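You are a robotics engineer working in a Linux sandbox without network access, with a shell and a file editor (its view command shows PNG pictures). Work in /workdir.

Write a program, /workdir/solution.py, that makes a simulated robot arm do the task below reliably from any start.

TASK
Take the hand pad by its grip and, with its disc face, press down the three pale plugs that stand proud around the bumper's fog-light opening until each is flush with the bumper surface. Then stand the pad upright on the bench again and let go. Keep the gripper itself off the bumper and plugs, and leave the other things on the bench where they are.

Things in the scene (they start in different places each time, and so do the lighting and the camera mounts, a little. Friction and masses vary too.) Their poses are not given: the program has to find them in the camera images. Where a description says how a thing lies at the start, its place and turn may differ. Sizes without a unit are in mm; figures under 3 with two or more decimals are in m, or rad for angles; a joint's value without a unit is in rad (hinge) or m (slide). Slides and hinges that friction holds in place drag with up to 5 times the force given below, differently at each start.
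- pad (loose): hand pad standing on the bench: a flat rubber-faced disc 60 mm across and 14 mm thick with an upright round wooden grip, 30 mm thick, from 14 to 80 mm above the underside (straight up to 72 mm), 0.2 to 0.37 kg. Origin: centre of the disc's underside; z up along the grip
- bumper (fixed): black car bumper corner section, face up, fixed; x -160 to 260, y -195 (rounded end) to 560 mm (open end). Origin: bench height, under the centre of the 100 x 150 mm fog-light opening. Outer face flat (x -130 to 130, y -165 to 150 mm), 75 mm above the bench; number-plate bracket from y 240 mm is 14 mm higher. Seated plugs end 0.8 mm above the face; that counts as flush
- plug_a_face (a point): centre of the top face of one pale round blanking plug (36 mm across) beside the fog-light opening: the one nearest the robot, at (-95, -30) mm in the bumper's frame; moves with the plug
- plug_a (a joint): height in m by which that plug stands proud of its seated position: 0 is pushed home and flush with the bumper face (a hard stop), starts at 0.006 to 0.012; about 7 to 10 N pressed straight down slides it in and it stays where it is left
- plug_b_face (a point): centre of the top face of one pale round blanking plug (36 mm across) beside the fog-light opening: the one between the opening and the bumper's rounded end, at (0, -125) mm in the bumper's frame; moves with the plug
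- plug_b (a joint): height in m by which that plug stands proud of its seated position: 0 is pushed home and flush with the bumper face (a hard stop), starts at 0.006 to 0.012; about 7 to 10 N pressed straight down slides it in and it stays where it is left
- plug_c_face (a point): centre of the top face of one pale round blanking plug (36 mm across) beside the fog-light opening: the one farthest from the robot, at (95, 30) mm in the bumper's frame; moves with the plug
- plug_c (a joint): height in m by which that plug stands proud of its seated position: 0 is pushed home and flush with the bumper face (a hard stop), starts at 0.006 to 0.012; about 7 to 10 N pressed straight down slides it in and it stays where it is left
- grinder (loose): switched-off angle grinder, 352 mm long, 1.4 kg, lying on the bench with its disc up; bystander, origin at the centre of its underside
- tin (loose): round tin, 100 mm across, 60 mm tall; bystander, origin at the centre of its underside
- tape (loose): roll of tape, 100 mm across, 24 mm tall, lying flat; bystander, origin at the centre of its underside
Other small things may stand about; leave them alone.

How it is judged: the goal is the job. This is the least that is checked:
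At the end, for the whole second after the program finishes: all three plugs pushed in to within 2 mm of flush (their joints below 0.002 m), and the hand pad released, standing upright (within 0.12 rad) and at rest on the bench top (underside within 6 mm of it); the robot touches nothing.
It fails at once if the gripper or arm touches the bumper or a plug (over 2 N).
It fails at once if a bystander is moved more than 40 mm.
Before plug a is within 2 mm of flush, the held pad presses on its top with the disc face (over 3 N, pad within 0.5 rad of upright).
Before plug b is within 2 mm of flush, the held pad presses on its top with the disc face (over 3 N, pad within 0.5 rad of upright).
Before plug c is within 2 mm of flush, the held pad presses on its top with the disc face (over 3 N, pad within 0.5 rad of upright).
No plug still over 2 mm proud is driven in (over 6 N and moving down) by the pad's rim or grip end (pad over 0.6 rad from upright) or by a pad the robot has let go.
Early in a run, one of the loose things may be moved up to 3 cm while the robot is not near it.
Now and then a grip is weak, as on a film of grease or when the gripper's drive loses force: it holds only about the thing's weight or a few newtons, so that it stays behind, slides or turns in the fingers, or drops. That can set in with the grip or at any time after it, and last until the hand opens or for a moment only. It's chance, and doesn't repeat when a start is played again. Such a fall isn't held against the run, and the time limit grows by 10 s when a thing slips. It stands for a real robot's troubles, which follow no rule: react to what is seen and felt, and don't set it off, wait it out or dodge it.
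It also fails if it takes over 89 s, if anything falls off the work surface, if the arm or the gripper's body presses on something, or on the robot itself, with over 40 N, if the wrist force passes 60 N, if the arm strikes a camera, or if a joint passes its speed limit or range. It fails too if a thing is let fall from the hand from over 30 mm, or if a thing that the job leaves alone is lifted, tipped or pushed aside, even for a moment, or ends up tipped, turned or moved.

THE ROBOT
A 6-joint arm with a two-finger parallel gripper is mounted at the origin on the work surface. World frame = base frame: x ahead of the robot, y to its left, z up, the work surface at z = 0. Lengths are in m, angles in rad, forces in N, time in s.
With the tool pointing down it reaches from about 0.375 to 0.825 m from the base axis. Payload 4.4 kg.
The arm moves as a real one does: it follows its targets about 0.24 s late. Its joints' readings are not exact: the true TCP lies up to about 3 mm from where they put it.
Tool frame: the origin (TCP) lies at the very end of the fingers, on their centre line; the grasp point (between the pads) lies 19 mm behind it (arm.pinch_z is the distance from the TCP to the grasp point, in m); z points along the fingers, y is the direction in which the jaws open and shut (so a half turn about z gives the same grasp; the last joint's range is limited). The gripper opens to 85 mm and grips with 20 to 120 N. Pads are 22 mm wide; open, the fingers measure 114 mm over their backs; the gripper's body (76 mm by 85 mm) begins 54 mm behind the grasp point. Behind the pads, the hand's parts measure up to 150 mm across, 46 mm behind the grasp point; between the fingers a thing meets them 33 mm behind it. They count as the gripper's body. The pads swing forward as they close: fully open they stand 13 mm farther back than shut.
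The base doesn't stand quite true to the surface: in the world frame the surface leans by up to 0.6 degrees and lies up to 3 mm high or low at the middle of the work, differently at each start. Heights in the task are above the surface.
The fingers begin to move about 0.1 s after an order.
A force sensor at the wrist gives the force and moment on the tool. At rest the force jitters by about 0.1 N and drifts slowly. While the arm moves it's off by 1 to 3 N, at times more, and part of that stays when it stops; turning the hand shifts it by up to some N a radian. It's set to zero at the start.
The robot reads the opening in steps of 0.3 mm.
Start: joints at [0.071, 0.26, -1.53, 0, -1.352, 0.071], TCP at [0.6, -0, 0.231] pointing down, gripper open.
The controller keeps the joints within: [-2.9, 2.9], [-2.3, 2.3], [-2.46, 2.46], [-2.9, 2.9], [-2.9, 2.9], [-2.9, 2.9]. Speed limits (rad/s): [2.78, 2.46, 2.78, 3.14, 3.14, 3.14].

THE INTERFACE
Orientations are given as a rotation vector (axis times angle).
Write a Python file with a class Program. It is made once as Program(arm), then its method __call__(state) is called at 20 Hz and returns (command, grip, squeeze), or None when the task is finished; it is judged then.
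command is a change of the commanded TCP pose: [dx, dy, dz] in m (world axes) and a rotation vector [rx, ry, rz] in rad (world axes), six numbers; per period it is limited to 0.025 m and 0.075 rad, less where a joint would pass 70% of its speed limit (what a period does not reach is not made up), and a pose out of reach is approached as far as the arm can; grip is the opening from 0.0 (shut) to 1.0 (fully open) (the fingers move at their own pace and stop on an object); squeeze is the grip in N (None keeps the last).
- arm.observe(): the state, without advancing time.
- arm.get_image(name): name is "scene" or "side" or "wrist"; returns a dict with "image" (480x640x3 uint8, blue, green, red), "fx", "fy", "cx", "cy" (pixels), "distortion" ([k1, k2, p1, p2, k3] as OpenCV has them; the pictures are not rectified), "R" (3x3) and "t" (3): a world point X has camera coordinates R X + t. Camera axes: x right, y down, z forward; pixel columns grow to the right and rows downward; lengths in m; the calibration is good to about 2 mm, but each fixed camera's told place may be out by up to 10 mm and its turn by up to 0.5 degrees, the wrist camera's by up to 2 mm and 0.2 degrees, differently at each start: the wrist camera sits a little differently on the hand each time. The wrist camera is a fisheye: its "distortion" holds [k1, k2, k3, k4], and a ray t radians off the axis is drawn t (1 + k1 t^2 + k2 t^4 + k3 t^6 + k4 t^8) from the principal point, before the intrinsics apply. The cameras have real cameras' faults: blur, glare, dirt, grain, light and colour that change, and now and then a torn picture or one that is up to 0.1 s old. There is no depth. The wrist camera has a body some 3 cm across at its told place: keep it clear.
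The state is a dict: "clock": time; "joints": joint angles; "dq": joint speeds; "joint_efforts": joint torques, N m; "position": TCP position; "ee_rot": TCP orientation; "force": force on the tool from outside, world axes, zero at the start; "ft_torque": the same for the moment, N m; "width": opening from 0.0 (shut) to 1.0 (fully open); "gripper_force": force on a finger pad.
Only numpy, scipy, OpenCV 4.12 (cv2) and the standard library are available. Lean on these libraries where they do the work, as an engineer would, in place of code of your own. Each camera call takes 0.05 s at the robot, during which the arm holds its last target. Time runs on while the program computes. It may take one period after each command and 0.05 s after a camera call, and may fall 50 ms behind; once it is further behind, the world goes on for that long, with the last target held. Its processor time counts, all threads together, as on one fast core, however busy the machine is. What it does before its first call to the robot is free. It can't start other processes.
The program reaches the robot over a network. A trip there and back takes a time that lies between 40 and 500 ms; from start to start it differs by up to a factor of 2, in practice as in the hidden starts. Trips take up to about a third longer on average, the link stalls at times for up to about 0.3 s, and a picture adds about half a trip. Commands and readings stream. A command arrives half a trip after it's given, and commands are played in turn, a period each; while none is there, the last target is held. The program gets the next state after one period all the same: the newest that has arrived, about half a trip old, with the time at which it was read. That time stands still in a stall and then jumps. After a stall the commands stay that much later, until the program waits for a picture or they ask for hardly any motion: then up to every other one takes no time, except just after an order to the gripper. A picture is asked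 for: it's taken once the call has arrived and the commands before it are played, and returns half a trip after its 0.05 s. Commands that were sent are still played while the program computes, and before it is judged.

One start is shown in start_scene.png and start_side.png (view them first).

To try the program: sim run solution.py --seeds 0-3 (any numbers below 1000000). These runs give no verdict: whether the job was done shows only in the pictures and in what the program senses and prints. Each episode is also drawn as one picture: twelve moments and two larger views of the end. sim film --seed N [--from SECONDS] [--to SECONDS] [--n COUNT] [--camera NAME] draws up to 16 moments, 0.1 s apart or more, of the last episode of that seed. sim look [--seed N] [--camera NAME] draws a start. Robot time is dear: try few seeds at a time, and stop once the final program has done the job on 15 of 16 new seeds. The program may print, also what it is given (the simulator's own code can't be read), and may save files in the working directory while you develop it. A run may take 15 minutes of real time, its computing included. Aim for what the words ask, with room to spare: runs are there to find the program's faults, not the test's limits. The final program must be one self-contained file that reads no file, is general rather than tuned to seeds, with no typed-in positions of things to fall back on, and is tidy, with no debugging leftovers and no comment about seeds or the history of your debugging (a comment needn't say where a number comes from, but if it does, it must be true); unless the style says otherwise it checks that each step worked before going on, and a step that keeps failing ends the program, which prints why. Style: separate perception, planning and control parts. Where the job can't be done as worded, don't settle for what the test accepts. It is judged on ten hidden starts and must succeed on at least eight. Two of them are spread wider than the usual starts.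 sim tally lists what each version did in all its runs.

View /workdir/start_scene.png

View /workdir/start_side.png

```bash
cd /workdir; ls -la; sim --help; sim run --help; sim look --help; sim film --help; nproc; python3 -V
```

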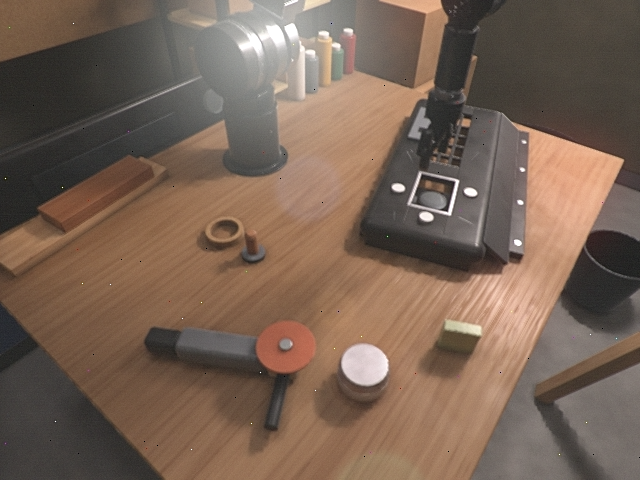

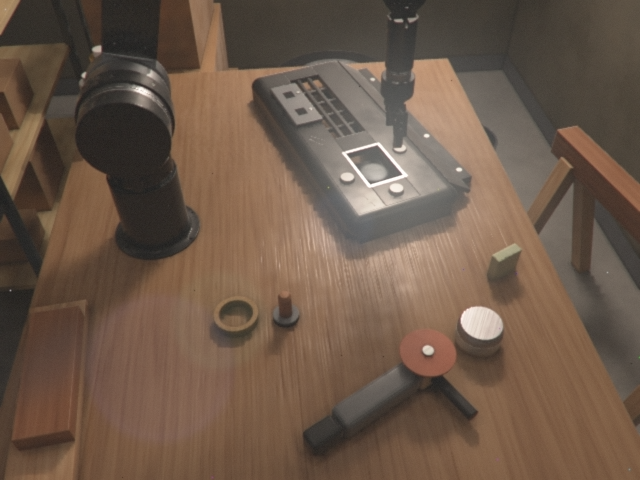

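```text
total 824
drwxr-xr-x  3 agent agent   4096 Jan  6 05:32 .
drwxr-xr-x 23 root  root    4096 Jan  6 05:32 ..
drwxr-xr-x  2 agent agent   4096 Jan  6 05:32 pics
-rw-r--r--  1 agent agent 457351 Jan  1  1970 start_scene.png
-rw-r--r--  1 agent agent 369745 Jan  1  1970 start_side.png
usage: sim [-h] {run,look,film,tally} ...

positional arguments:
  {run,look,film,tally}

options:
  -h, --help            show this help message and exit
usage: sim run [-h] [--seeds SEEDS] [--film] program

positional arguments:
  program

options:
  -h, --help     show this help message and exit
  --seeds SEEDS
  --film
usage: sim look [-h] [--seed SEED] [--camera CAMERA]

options:
  -h, --help       show this help message and exit
  --seed SEED
  --camera CAMERA
usage: sim film [-h] [--seed SEED] [--from START] [--to STOP] [--n N]
                [--camera CAMERA]

options:
  -h, --help       show this help message and exit
  --seed SEED
  --from START
  --to STOP
  --n N
  --camera CAMERA
4
Python 3.13.15
```

```bash
cd /workdir; sim look --seed 1; sim look --seed 2 --camera wrist; sim look --seed 3 --camera side; ls -la pics .; sim tally
```

```text
picture: /workdir/pics/look_1.png
picture: /workdir/pics/look_2.png
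picture: /workdir/pics/look_3.png
.:
total 824
drwxr-xr-x  3 agent agent   4096 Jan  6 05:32 .
drwxr-xr-x 23 root  root    4096 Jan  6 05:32 ..
drwxr-xr-x  2 agent agent   4096 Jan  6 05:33 pics
-rw-r--r--  1 agent agent 457351 Jan  1  1970 start_scene.png
-rw-r--r--  1 agent agent 369745 Jan  1  1970 start_side.png

pics:
total 1168
drwxr-xr-x 2 agent agent   4096 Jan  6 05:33 .
drwxr-xr-x 3 agent agent   4096 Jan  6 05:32 ..
-rw-r--r-- 1 agent agent 440164 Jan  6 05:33 look_1.png
-rw-r--r-- 1 agent agent 335509 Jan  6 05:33 look_2.png
-rw-r--r-- 1 agent agent 406965 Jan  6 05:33 look_3.png
no runs yet
```

View /workdir/pics/look_1.png

View /workdir/pics/look_2.png

View /workdir/pics/look_3.png

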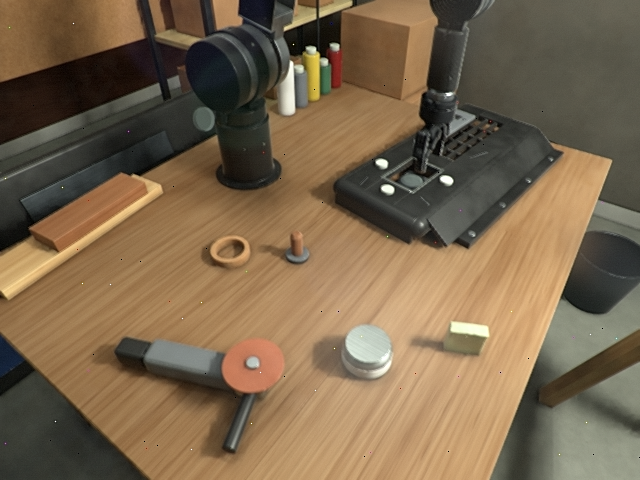

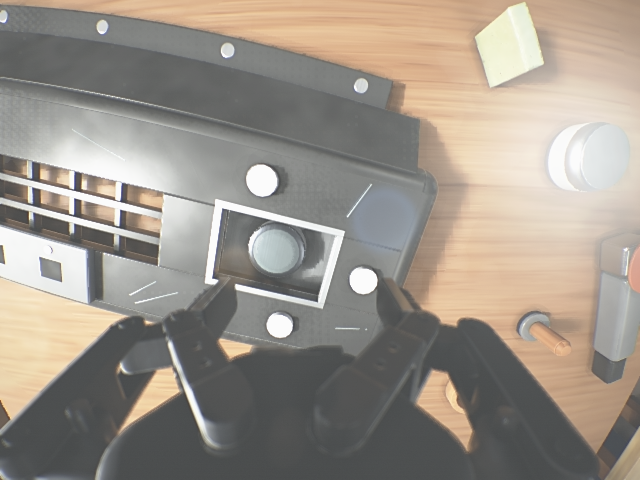

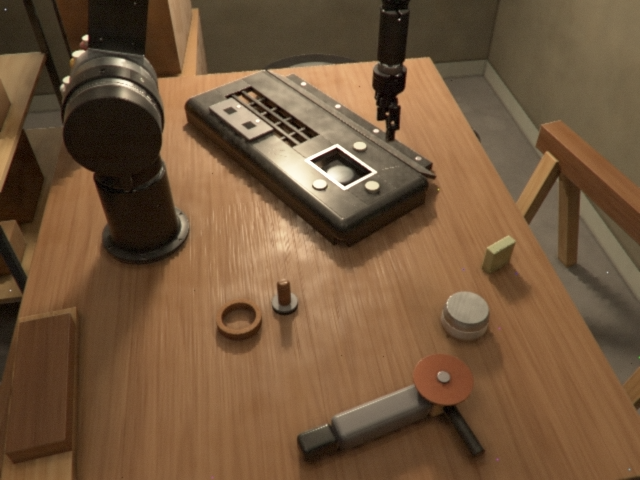

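```bash
cd /workdir; mkdir -p data; cat > probe.py <<'E'
import numpy as np, pickle, time, os
from scipy.spatial.transform import Rotation as Rot
np.set_printoptions(precision=4,suppress=True,linewidth=160)
class Program:
    def __init__(s,arm):
        s.arm=arm; s.g=s.run(); s.rec=[]; s.tag=str(int(time.time()*1000)%10**8)
        print([a for a in dir(arm) if a[0]!='_'], arm.pinch_z, s.tag)
    def __call__(s,st):
        s.st=st
        return next(s.g,None)
    def snap(s,lab,names):
        for n in names:
            t=s.arm.observe()['clock']
            im=s.arm.get_image(n); o=s.arm.observe()
            s.rec.append((lab,n,im,o))
            print(lab,n,t,o['clock'],-np.array(im['R']).T@im['t'],o['position'])
    def move(s,p,T):
        n=int(T*20); u=np.linspace(0,1,n+1); u=u*u*(3-2*u); d=np.array(p)-s.p; s.p=np.array(p)
        for k in np.diff(u):
            yield (np.r_[d*k,0,0,0],1.0,None)
        for k in range(16):
            if k%3==0: print(s.st['clock'],s.st['position']-s.p,s.st['force'])
            yield (np.zeros(6),1.0,None)
    def run(s):
        print(s.st); s.p=np.array(s.st['position'])
        s.snap('start',['scene','side','wrist'])
        for r in s.rec: print({k:v for k,v in r[2].items() if k!='image'})
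        yield from s.move([0.52,-0.05,0.26],1.0)
        s.snap('b',['wrist'])
        yield from s.move([0.42,-0.28,0.22],1.5)
        s.snap('p',['wrist','scene','side'])
        pickle.dump(s.rec,open(f'data/probe_{s.tag}.pkl','wb'))
E
sim run probe.py --seeds 0-2; ls data
```

```text
seed 0: ran (8.62 s)
  peaks (forces smoothed over 0.04 s; joint_speed as a share of its limit): {'wrist_N': 0.55, 'joint_speed': 0.17}
  printed:
    ['PlanningError', 'get_image', 'observe', 'pinch_z'] 0.0187 13627162
    {'clock': 0.0, 'joints': array([ 0.0712,  0.2605, -1.5304,  0.0001, -1.3517,  0.0713]), 'dq': array([ 0.0004, -0.0003, -0.0009, -0.0007, -0.001 , -0.    ]), 'joint_efforts': array([ -0.3073, -56.467 ,  36.0206,  -1.3383,   0.0108,   0.0023]), 'position': array([ 0.5997, -0.    ,  0.2307]), 'ee_rot': array([-3.1416, -0.    ,  0.0016]), 'force': array([0., 0., 0.]), 'ft_torque': array([-0.    , -0.0007,  0.0004]), 'gripper_force': 0.0, 'width': 1.001030444964871}
    start scene 0.0 0.2667 [ 0.8977 -0.8357  0.8137] [ 0.5997 -0.      0.2307]
    start side 0.2667 0.7917 [ 0.2956 -1.2124  1.0561] [ 0.5997 -0.      0.2307]
    start wrist 0.7917 1.2083 [ 0.6661 -0.0081  0.3734] [0.5997 0.     0.2307]
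    {'fx': 432.1133333333333, 'fy': 431.56666666666666, 'cx': 324.15333333333336, 'cy': 239.78666666666666, 'distortion': array([-0.0562,  0.0644,  0.0006,  0.0008, -0.0208]), 'R': array([[ 0.8091,  0.5876,  0.0041],
           [ 0.4067, -0.5549, -0.7257],
           [-0.4242,  0.5888, -0.688 ]]), 't': array([-0.2386, -0.2384,  1.4327])}
    {'fx': 608.8, 'fy': 608.8, 'cx': 334.7, 'cy': 249.9, 'distortion': array([-0.0148,  0.    ,  0.    ,  0.    ,  0.    ]), 'R': array([[ 0.9873, -0.1591,  0.0015],
           [-0.1098, -0.6879, -0.7175],
           [ 0.1152,  0.7081, -0.6966]]), 't': array([-0.4864, -0.0438,  1.5602])}
    {'fx': 237.05, 'fy': 237.6, 'cx': 319.5, 'cy': 239.5, 'distortion': array([0.3497, 0.0012, 0.    , 0.    ]), 'R': array([[-0.0003, -1.    ,  0.0003],
           [-0.9642,  0.0004,  0.2653],
           [-0.2653, -0.0002, -0.9642]]), 't': array([-0.008 ,  0.5432,  0.5367])}
    2.2083 [ 0.0462  0.0283 -0.0147] [-1.2055  0.2554 -0.0768]
    2.3417 [ 0.031   0.0188 -0.0093] [ 0.1922  0.5379 -0.5069]
    2.4917 [ 0.016   0.0094 -0.0035] [-0.798  -0.157  -0.6805]
    2.6667 [0.0051 0.0026 0.0007] [-0.4186  0.0766 -0.1978]
    2.775 [0.0025 0.0011 0.0009] [-0.1335  0.2144 -0.4637]
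    2.9417 [ 0.0011  0.0005 -0.0001] [ 0.3356  0.2707 -0.0993]
    b wrist 2.9917 3.5167 [ 0.5867 -0.058   0.4023] [ 0.5204 -0.05    0.2608]
    5.025 [0.0287 0.0681 0.0146] [ 0.2466 -0.1581 -0.3791]
    5.1833 [0.0168 0.0394 0.0125] [-0.4743 -1.5018 -0.3626]
    5.3167 [0.0075 0.0201 0.0085] [-0.0654 -0.3185 -1.1193]
    5.4833 [0.0001 0.0069 0.0014] [-0.4299 -0.5931 -0.3328]
    5.625 [-0.002   0.0038 -0.0024] [-0.4232  0.212  -0.3972]
    5.7667 [-0.0011  0.0023 -0.0016] [-0.0385  0.0792 -0.1226]
    p wrist 5.8167 6.2917 [ 0.4865 -0.2877  0.363 ] [ 0.4201 -0.2798  0.2203]
    p scene 6.2917 6.725 [ 0.8977 -0.8357  0.8137] [ 0.4201 -0.2798  0.2203]
    p side 6.725 7.175 [ 0.2956 -1.2124  1.0561] [ 0.4208 -0.2802  0.2211]
seed 1: ran (8.52 s)
  peaks (forces smoothed over 0.04 s; joint_speed as a share of its limit): {'wrist_N': 0.56, 'joint_speed': 0.17}
  printed:
    ['PlanningError', 'get_image', 'observe', 'pinch_z'] 0.0187 13627270
    {'clock': 0.0, 'joints': array([ 0.0712,  0.2605, -1.5304,  0.0001, -1.3517,  0.0713]), 'dq': array([-0.0003,  0.0001, -0.0008,  0.    ,  0.0009,  0.0009]), 'joint_efforts': array([ -0.1544, -71.9145,  36.1186,  -1.3226,   0.0455,   0.0052]), 'position': array([ 0.5997, -0.    ,  0.2307]), 'ee_rot': array([ 3.1416, -0.    , -0.0017]), 'force': array([0., 0., 0.]), 'ft_torque': array([0.008 , 0.0053, 0.003 ]), 'gripper_force': 0.0, 'width': 1.001030444964871}
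    start scene 0.0 0.2917 [ 0.9084 -0.851   0.7688] [ 0.5997 -0.      0.2307]
    start side 0.2917 0.7833 [ 0.304  -1.192   1.0756] [ 0.5997 -0.      0.2307]
    start wrist 0.7833 1.2 [ 0.6661 -0.0081  0.3734] [ 0.5997 -0.      0.2307]
    {'fx': 432.1133333333333, 'fy': 431.56666666666666, 'cx': 324.15333333333336, 'cy': 239.78666666666666, 'distortion': array([-0.0562,  0.0644,  0.0006,  0.0008, -0.0208]), 'R': array([[ 0.8162,  0.5778,  0.0016],
           [ 0.3824, -0.5381, -0.7511],
           [-0.4331,  0.6136, -0.6602]]), 't': array([-0.251 , -0.2279,  1.4232])}
    {'fx': 608.8, 'fy': 608.8, 'cx': 334.7, 'cy': 249.9, 'distortion': array([-0.0148,  0.    ,  0.    ,  0.    ,  0.    ]), 'R': array([[ 0.9821, -0.1859, -0.0296],
           [-0.1527, -0.6944, -0.7032],
           [ 0.1102,  0.6952, -0.7103]]), 't': array([-0.4883, -0.0249,  1.5592])}
    {'fx': 237.05, 'fy': 237.6, 'cx': 319.5, 'cy': 239.5, 'distortion': array([0.3497, 0.0012, 0.    , 0.    ]), 'R': array([[-0.0003, -1.    ,  0.0003],
           [-0.9642,  0.0004,  0.2653],
           [-0.2653, -0.0002, -0.9642]]), 't': array([-0.008 ,  0.5432,  0.5367])}
    2.2 [ 0.0397  0.0242 -0.0116] [ 0.7994  0.6382 -0.7221]
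    2.3083 [ 0.028   0.0167 -0.0067] [0.5133 0.1684 0.511 ]
    2.4917 [ 0.0114  0.0065 -0.0016] [ 0.0189  0.5244 -0.0212]
    2.65 [0.0037 0.0019 0.0003] [0.0182 0.2314 0.4234]
    2.8 [0.0016 0.0007 0.0001] [-0.0717  0.4561 -0.1441]
    2.95 [ 0.0008  0.0004 -0.0005] [-0.3258  0.2758 -0.0466]
    b wrist 3.0 3.4667 [ 0.5867 -0.058   0.4031] [ 0.5204 -0.05    0.2608]
    4.95 [0.028  0.0648 0.0145] [-0.6201 -0.6934 -0.6282]
    5.1 [0.0161 0.0368 0.0122] [0.339  0.4391 0.2608]
    5.25 [0.006  0.0163 0.0073] [-0.1797  0.3038 -0.8044]
    5.4 [0.     0.0061 0.0011] [-0.1255 -0.5105 -0.1129]
    5.5583 [-0.0019  0.0035 -0.0025] [ 0.5098  0.2165 -0.0705]
    5.7083 [-0.0007  0.002  -0.0011] [-0.0961  0.064  -0.4528]
    p wrist 5.75 6.1667 [ 0.4866 -0.2878  0.3631] [ 0.4202 -0.2798  0.2204]
    p scene 6.1667 6.675 [ 0.9084 -0.851   0.7688] [ 0.4201 -0.2799  0.2204]
    p side 6.675 7.0917 [ 0.304  -1.192   1.0756] [ 0.4209 -0.2803  0.2212]
seed 2: ran (8.45 s)
  peaks (forces smoothed over 0.04 s; joint_speed as a share of its limit): {'wrist_N': 0.56, 'joint_speed': 0.17}
  printed:
    ['PlanningError', 'get_image', 'observe', 'pinch_z'] 0.0187 13627100
    {'clock': 0.0, 'joints': array([ 0.0712,  0.2605, -1.5304,  0.0001, -1.3517,  0.0713]), 'dq': array([-0.0003, -0.0003,  0.0005,  0.0003,  0.0007, -0.0007]), 'joint_efforts': array([ -0.3394, -72.8046,  35.9972,  -1.3425,   0.0047,  -0.0041]), 'position': array([0.5997, 0.    , 0.2307]), 'ee_rot': array([-3.1416,  0.    ,  0.0017]), 'force': array([0., 0., 0.]), 'ft_torque': array([-0.0001,  0.0012,  0.0009]), 'gripper_force': 0.0, 'width': 1.001030444964871}
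    start scene 0.0 0.3 [ 0.9141 -0.8273  0.7923] [ 0.5997 -0.      0.2307]
    start side 0.3 0.7333 [ 0.2906 -1.1938  1.0887] [ 0.5997 -0.      0.2307]
    start wrist 0.7333 1.1667 [ 0.6661 -0.0081  0.3734] [0.5997 0.     0.2307]
    {'fx': 432.1133333333333, 'fy': 431.56666666666666, 'cx': 324.15333333333336, 'cy': 239.78666666666666, 'distortion': array([-0.0562,  0.0644,  0.0006,  0.0008, -0.0208]), 'R': array([[ 0.8062,  0.5915, -0.0105],
           [ 0.4017, -0.5604, -0.7242],
           [-0.4342,  0.5797, -0.6895]]), 't': array([-0.2394, -0.2571,  1.4228])}
    {'fx': 608.8, 'fy': 608.8, 'cx': 334.7, 'cy': 249.9, 'distortion': array([-0.0148,  0.    ,  0.    ,  0.    ,  0.    ]), 'R': array([[ 0.9845, -0.1749,  0.0129],
           [-0.1161, -0.7053, -0.6994],
           [ 0.1314,  0.687 , -0.7147]]), 't': array([-0.5088, -0.0468,  1.56  ])}
    {'fx': 237.05, 'fy': 237.6, 'cx': 319.5, 'cy': 239.5, 'distortion': array([0.3497, 0.0012, 0.    , 0.    ]), 'R': array([[-0.0003, -1.    ,  0.0003],
           [-0.9642,  0.0004,  0.2653],
           [-0.2653, -0.0002, -0.9642]]), 't': array([-0.008 ,  0.5432,  0.5367])}
    2.175 [ 0.0388  0.0236 -0.0112] [0.2155 0.3126 0.0383]
    2.325 [ 0.023   0.0135 -0.0049] [-0.0651  0.0404  0.0015]
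    2.475 [ 0.0102  0.0058 -0.0013] [-0.5777 -0.5503 -0.4961]
    2.6 [0.0042 0.0022 0.0002] [-0.1238 -0.3948  0.3135]
    2.775 [0.0015 0.0007 0.0001] [ 0.3659  0.1292 -0.0837]
    2.9083 [ 0.0008  0.0004 -0.0005] [-0.0535  0.0217 -0.3509]
    b wrist 2.9667 3.4 [ 0.5867 -0.058   0.4031] [ 0.5204 -0.05    0.2608]
    4.925 [0.0261 0.0614 0.0143] [-0.7906 -0.6688 -0.4972]
    5.075 [0.0145 0.0342 0.0118] [ 0.3344 -0.4078 -0.5308]
    5.2083 [0.0057 0.0164 0.0073] [-0.3555 -1.0418 -0.5944]
    5.3583 [-0.0002  0.0063  0.0009] [-0.4718 -0.2003 -0.1652]
    5.5167 [-0.002   0.0036 -0.0026] [-0.5703 -0.1068 -0.2651]
    5.675 [-0.0005  0.0018 -0.0009] [ 0.2749 -0.3491 -0.0123]
    p wrist 5.7167 6.1667 [ 0.4866 -0.2878  0.363 ] [ 0.4202 -0.2798  0.2203]
    p scene 6.1667 6.575 [ 0.9141 -0.8273  0.7923] [ 0.4201 -0.2799  0.2204]
    p side 6.575 7.025 [ 0.2906 -1.1938  1.0887] [ 0.4209 -0.2803  0.2212]
seed 0 drawn, picture: /workdir/pics/film_3_0.png
seed 1 drawn, picture: /workdir/pics/film_3_1.png
seed 2 drawn, picture: /workdir/pics/film_3_2.png
3 run
probe_13627100.pkl
probe_13627162.pkl
probe_13627270.pkl
```

```bash
cd /workdir; cat > mont.py <<'E'
import pickle,glob,cv2,numpy as np
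rows=[]
for f in sorted(glob.glob('data/probe_*.pkl')):
    r=pickle.load(open(f,'rb'))
    rows.append(np.hstack([x[2]['image'] for x in r if x[1]=='wrist']))
cv2.imwrite('m.png',np.vstack(rows))
E
python3 mont.py
```

View /workdir/m.png

View /workdir/pics/film_3_0.png

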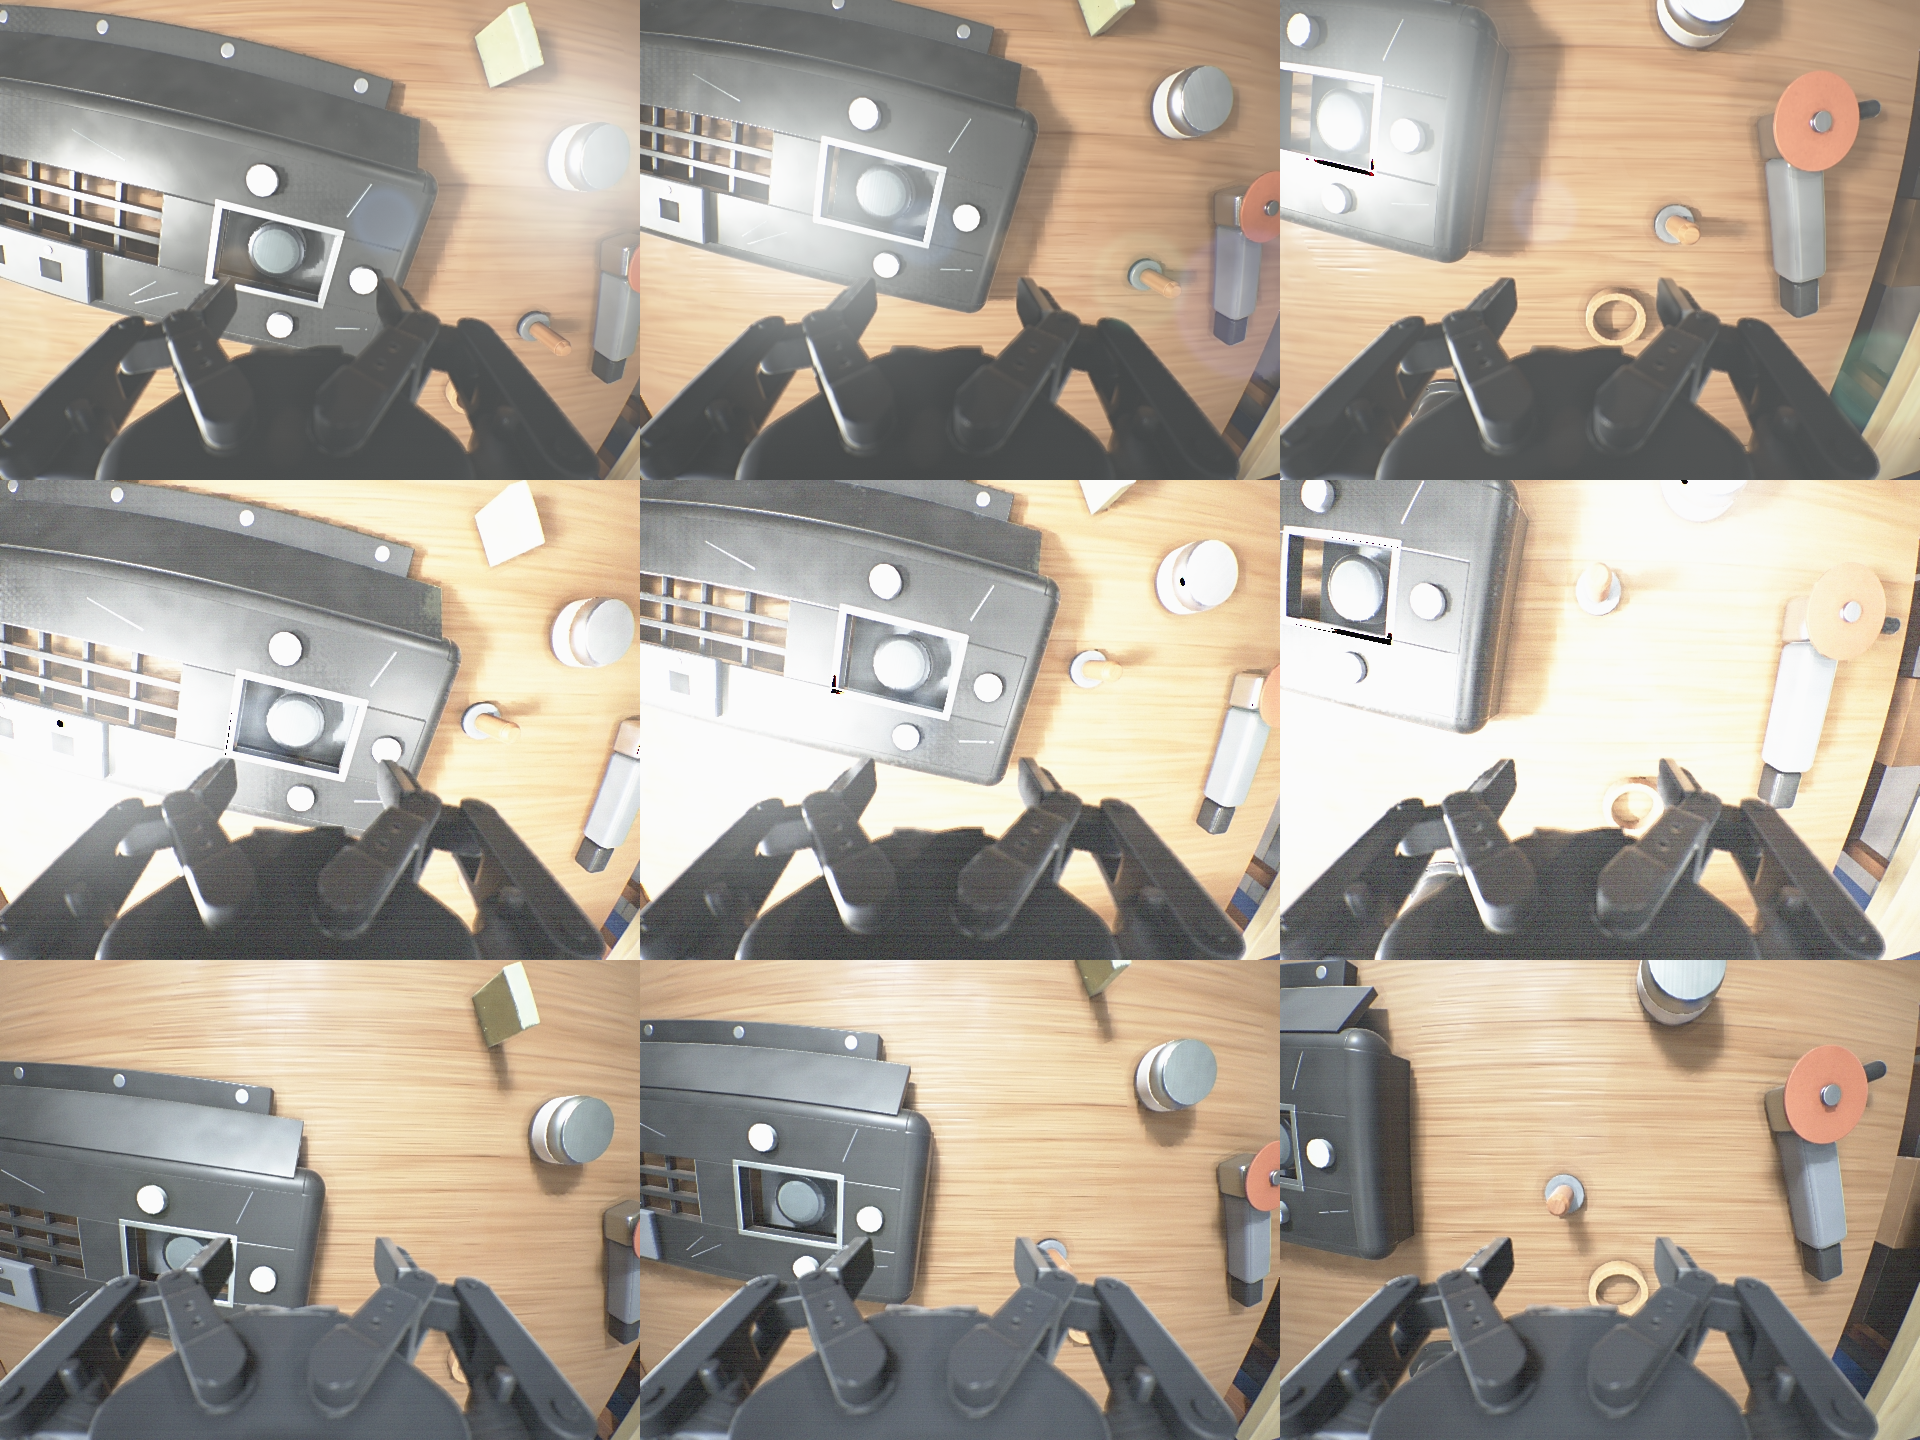

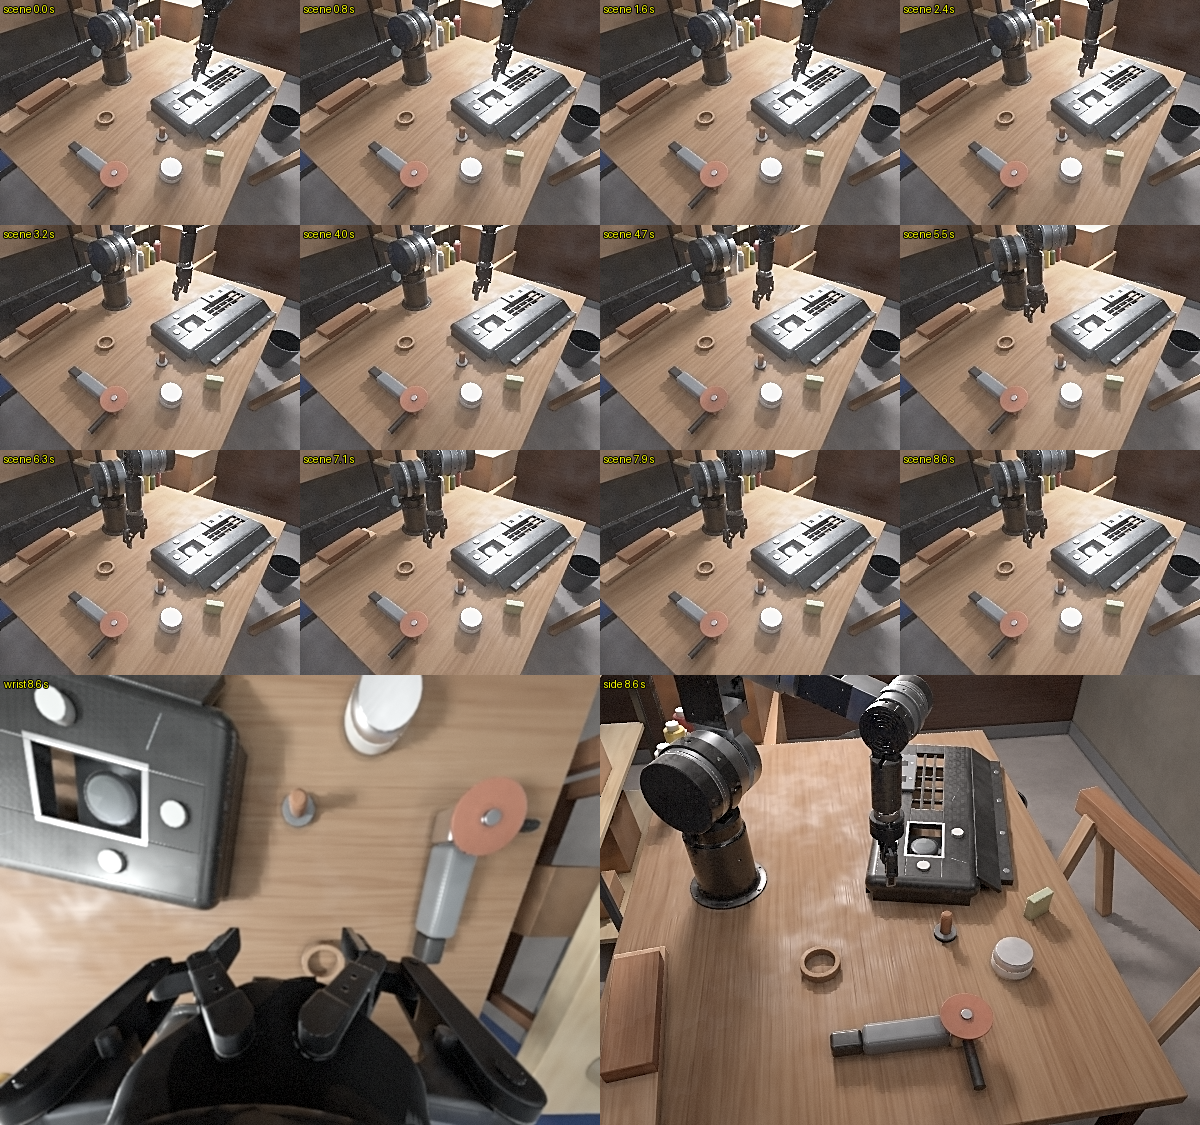

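```bash
cd /workdir; python3 - <<'E'
s=open('probe.py').read()
i=s.index('    def run(s)')
s=s[:i]+'''    def run(s):
        s.p=np.array(s.st['position'])
        s.snap('start',['scene','side','wrist'])
        yield from s.move([0.45,-0.12,0.25],1.0)
        s.snap('b',['wrist'])
        pickle.dump(s.rec,open(f'data/probe_{s.tag}.pkl','wb'))
'''
s=s.replace("            if k%3==0: print(s.st['clock'],s.st['position']-s.p,s.st['force'])\n","").replace("            print(lab,n,t,o['clock'],-np.array(im['R']).T@im['t'],o['position'])","            print(round(o['clock']-t,2),end=' ')").replace("print([a for a in dir(arm) if a[0]!='_'], arm.pinch_z, s.tag)","print(s.tag)")
open('probe2.py','w').write(s)
E
sim run probe2.py --seeds 3-8 | grep -v -e peaks -e drawn -e printed;  sim run probe2.py --seeds 9-14 | grep -v -e peaks -e drawn -e printed
cat > mont.py <<'E'
import pickle,glob,cv2,numpy as np
R=[pickle.load(open(f,'rb')) for f in sorted(glob.glob('data/probe_*.pkl'))]
for k,n in ((0,'scene'),(1,'side'),(3,'wrist')):
    ims=[r[k][2]['image'] for r in R]; ims+= [ims[0]*0]*(-len(ims)%4)
    cv2.imwrite(f'm_{n}.png',cv2.resize(np.vstack([np.hstack(ims[i:i+4]) for i in range(0,len(ims),4)]),None,fx=.75,fy=.75,interpolation=cv2.INTER_AREA))
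E
python3 mont.py
```

View /workdir/m_scene.png

View /workdir/m_side.png

View /workdir/m_wrist.png

```text
seed 3: ran (4.3 s)
    13748969
    0.21 0.28 0.32 0.32 
seed 4: ran (4.23 s)
    13748922
    0.21 0.26 0.3 0.3 
seed 5: ran (4.49 s)
    13749059
    0.43 0.28 0.28 0.33 
seed 6: ran (4.97 s)
    13748683
    0.31 0.41 0.58 0.44 
seed 7: ran (4.33 s)
    13758617
    0.2 0.33 0.28 0.33 
seed 8: ran (4.88 s)
    13760315
    0.34 0.41 0.45 0.49 
6 run
seed 9: ran (4.61 s)
    13774813
    0.26 0.35 0.39 0.39 
seed 10: ran (4.42 s)
    13774784
    0.24 0.32 0.33 0.33 
seed 11: ran (4.76 s)
    13775138
    0.3 0.39 0.38 0.48 
seed 12: ran (4.33 s)
    13774814
    0.18 0.31 0.28 0.37 
seed 13: ran (4.33 s)
    13785628
    0.18 0.31 0.32 0.35 
seed 14: ran (4.54 s)
    13785644
    0.26 0.35 0.34 0.4 
6 run
```

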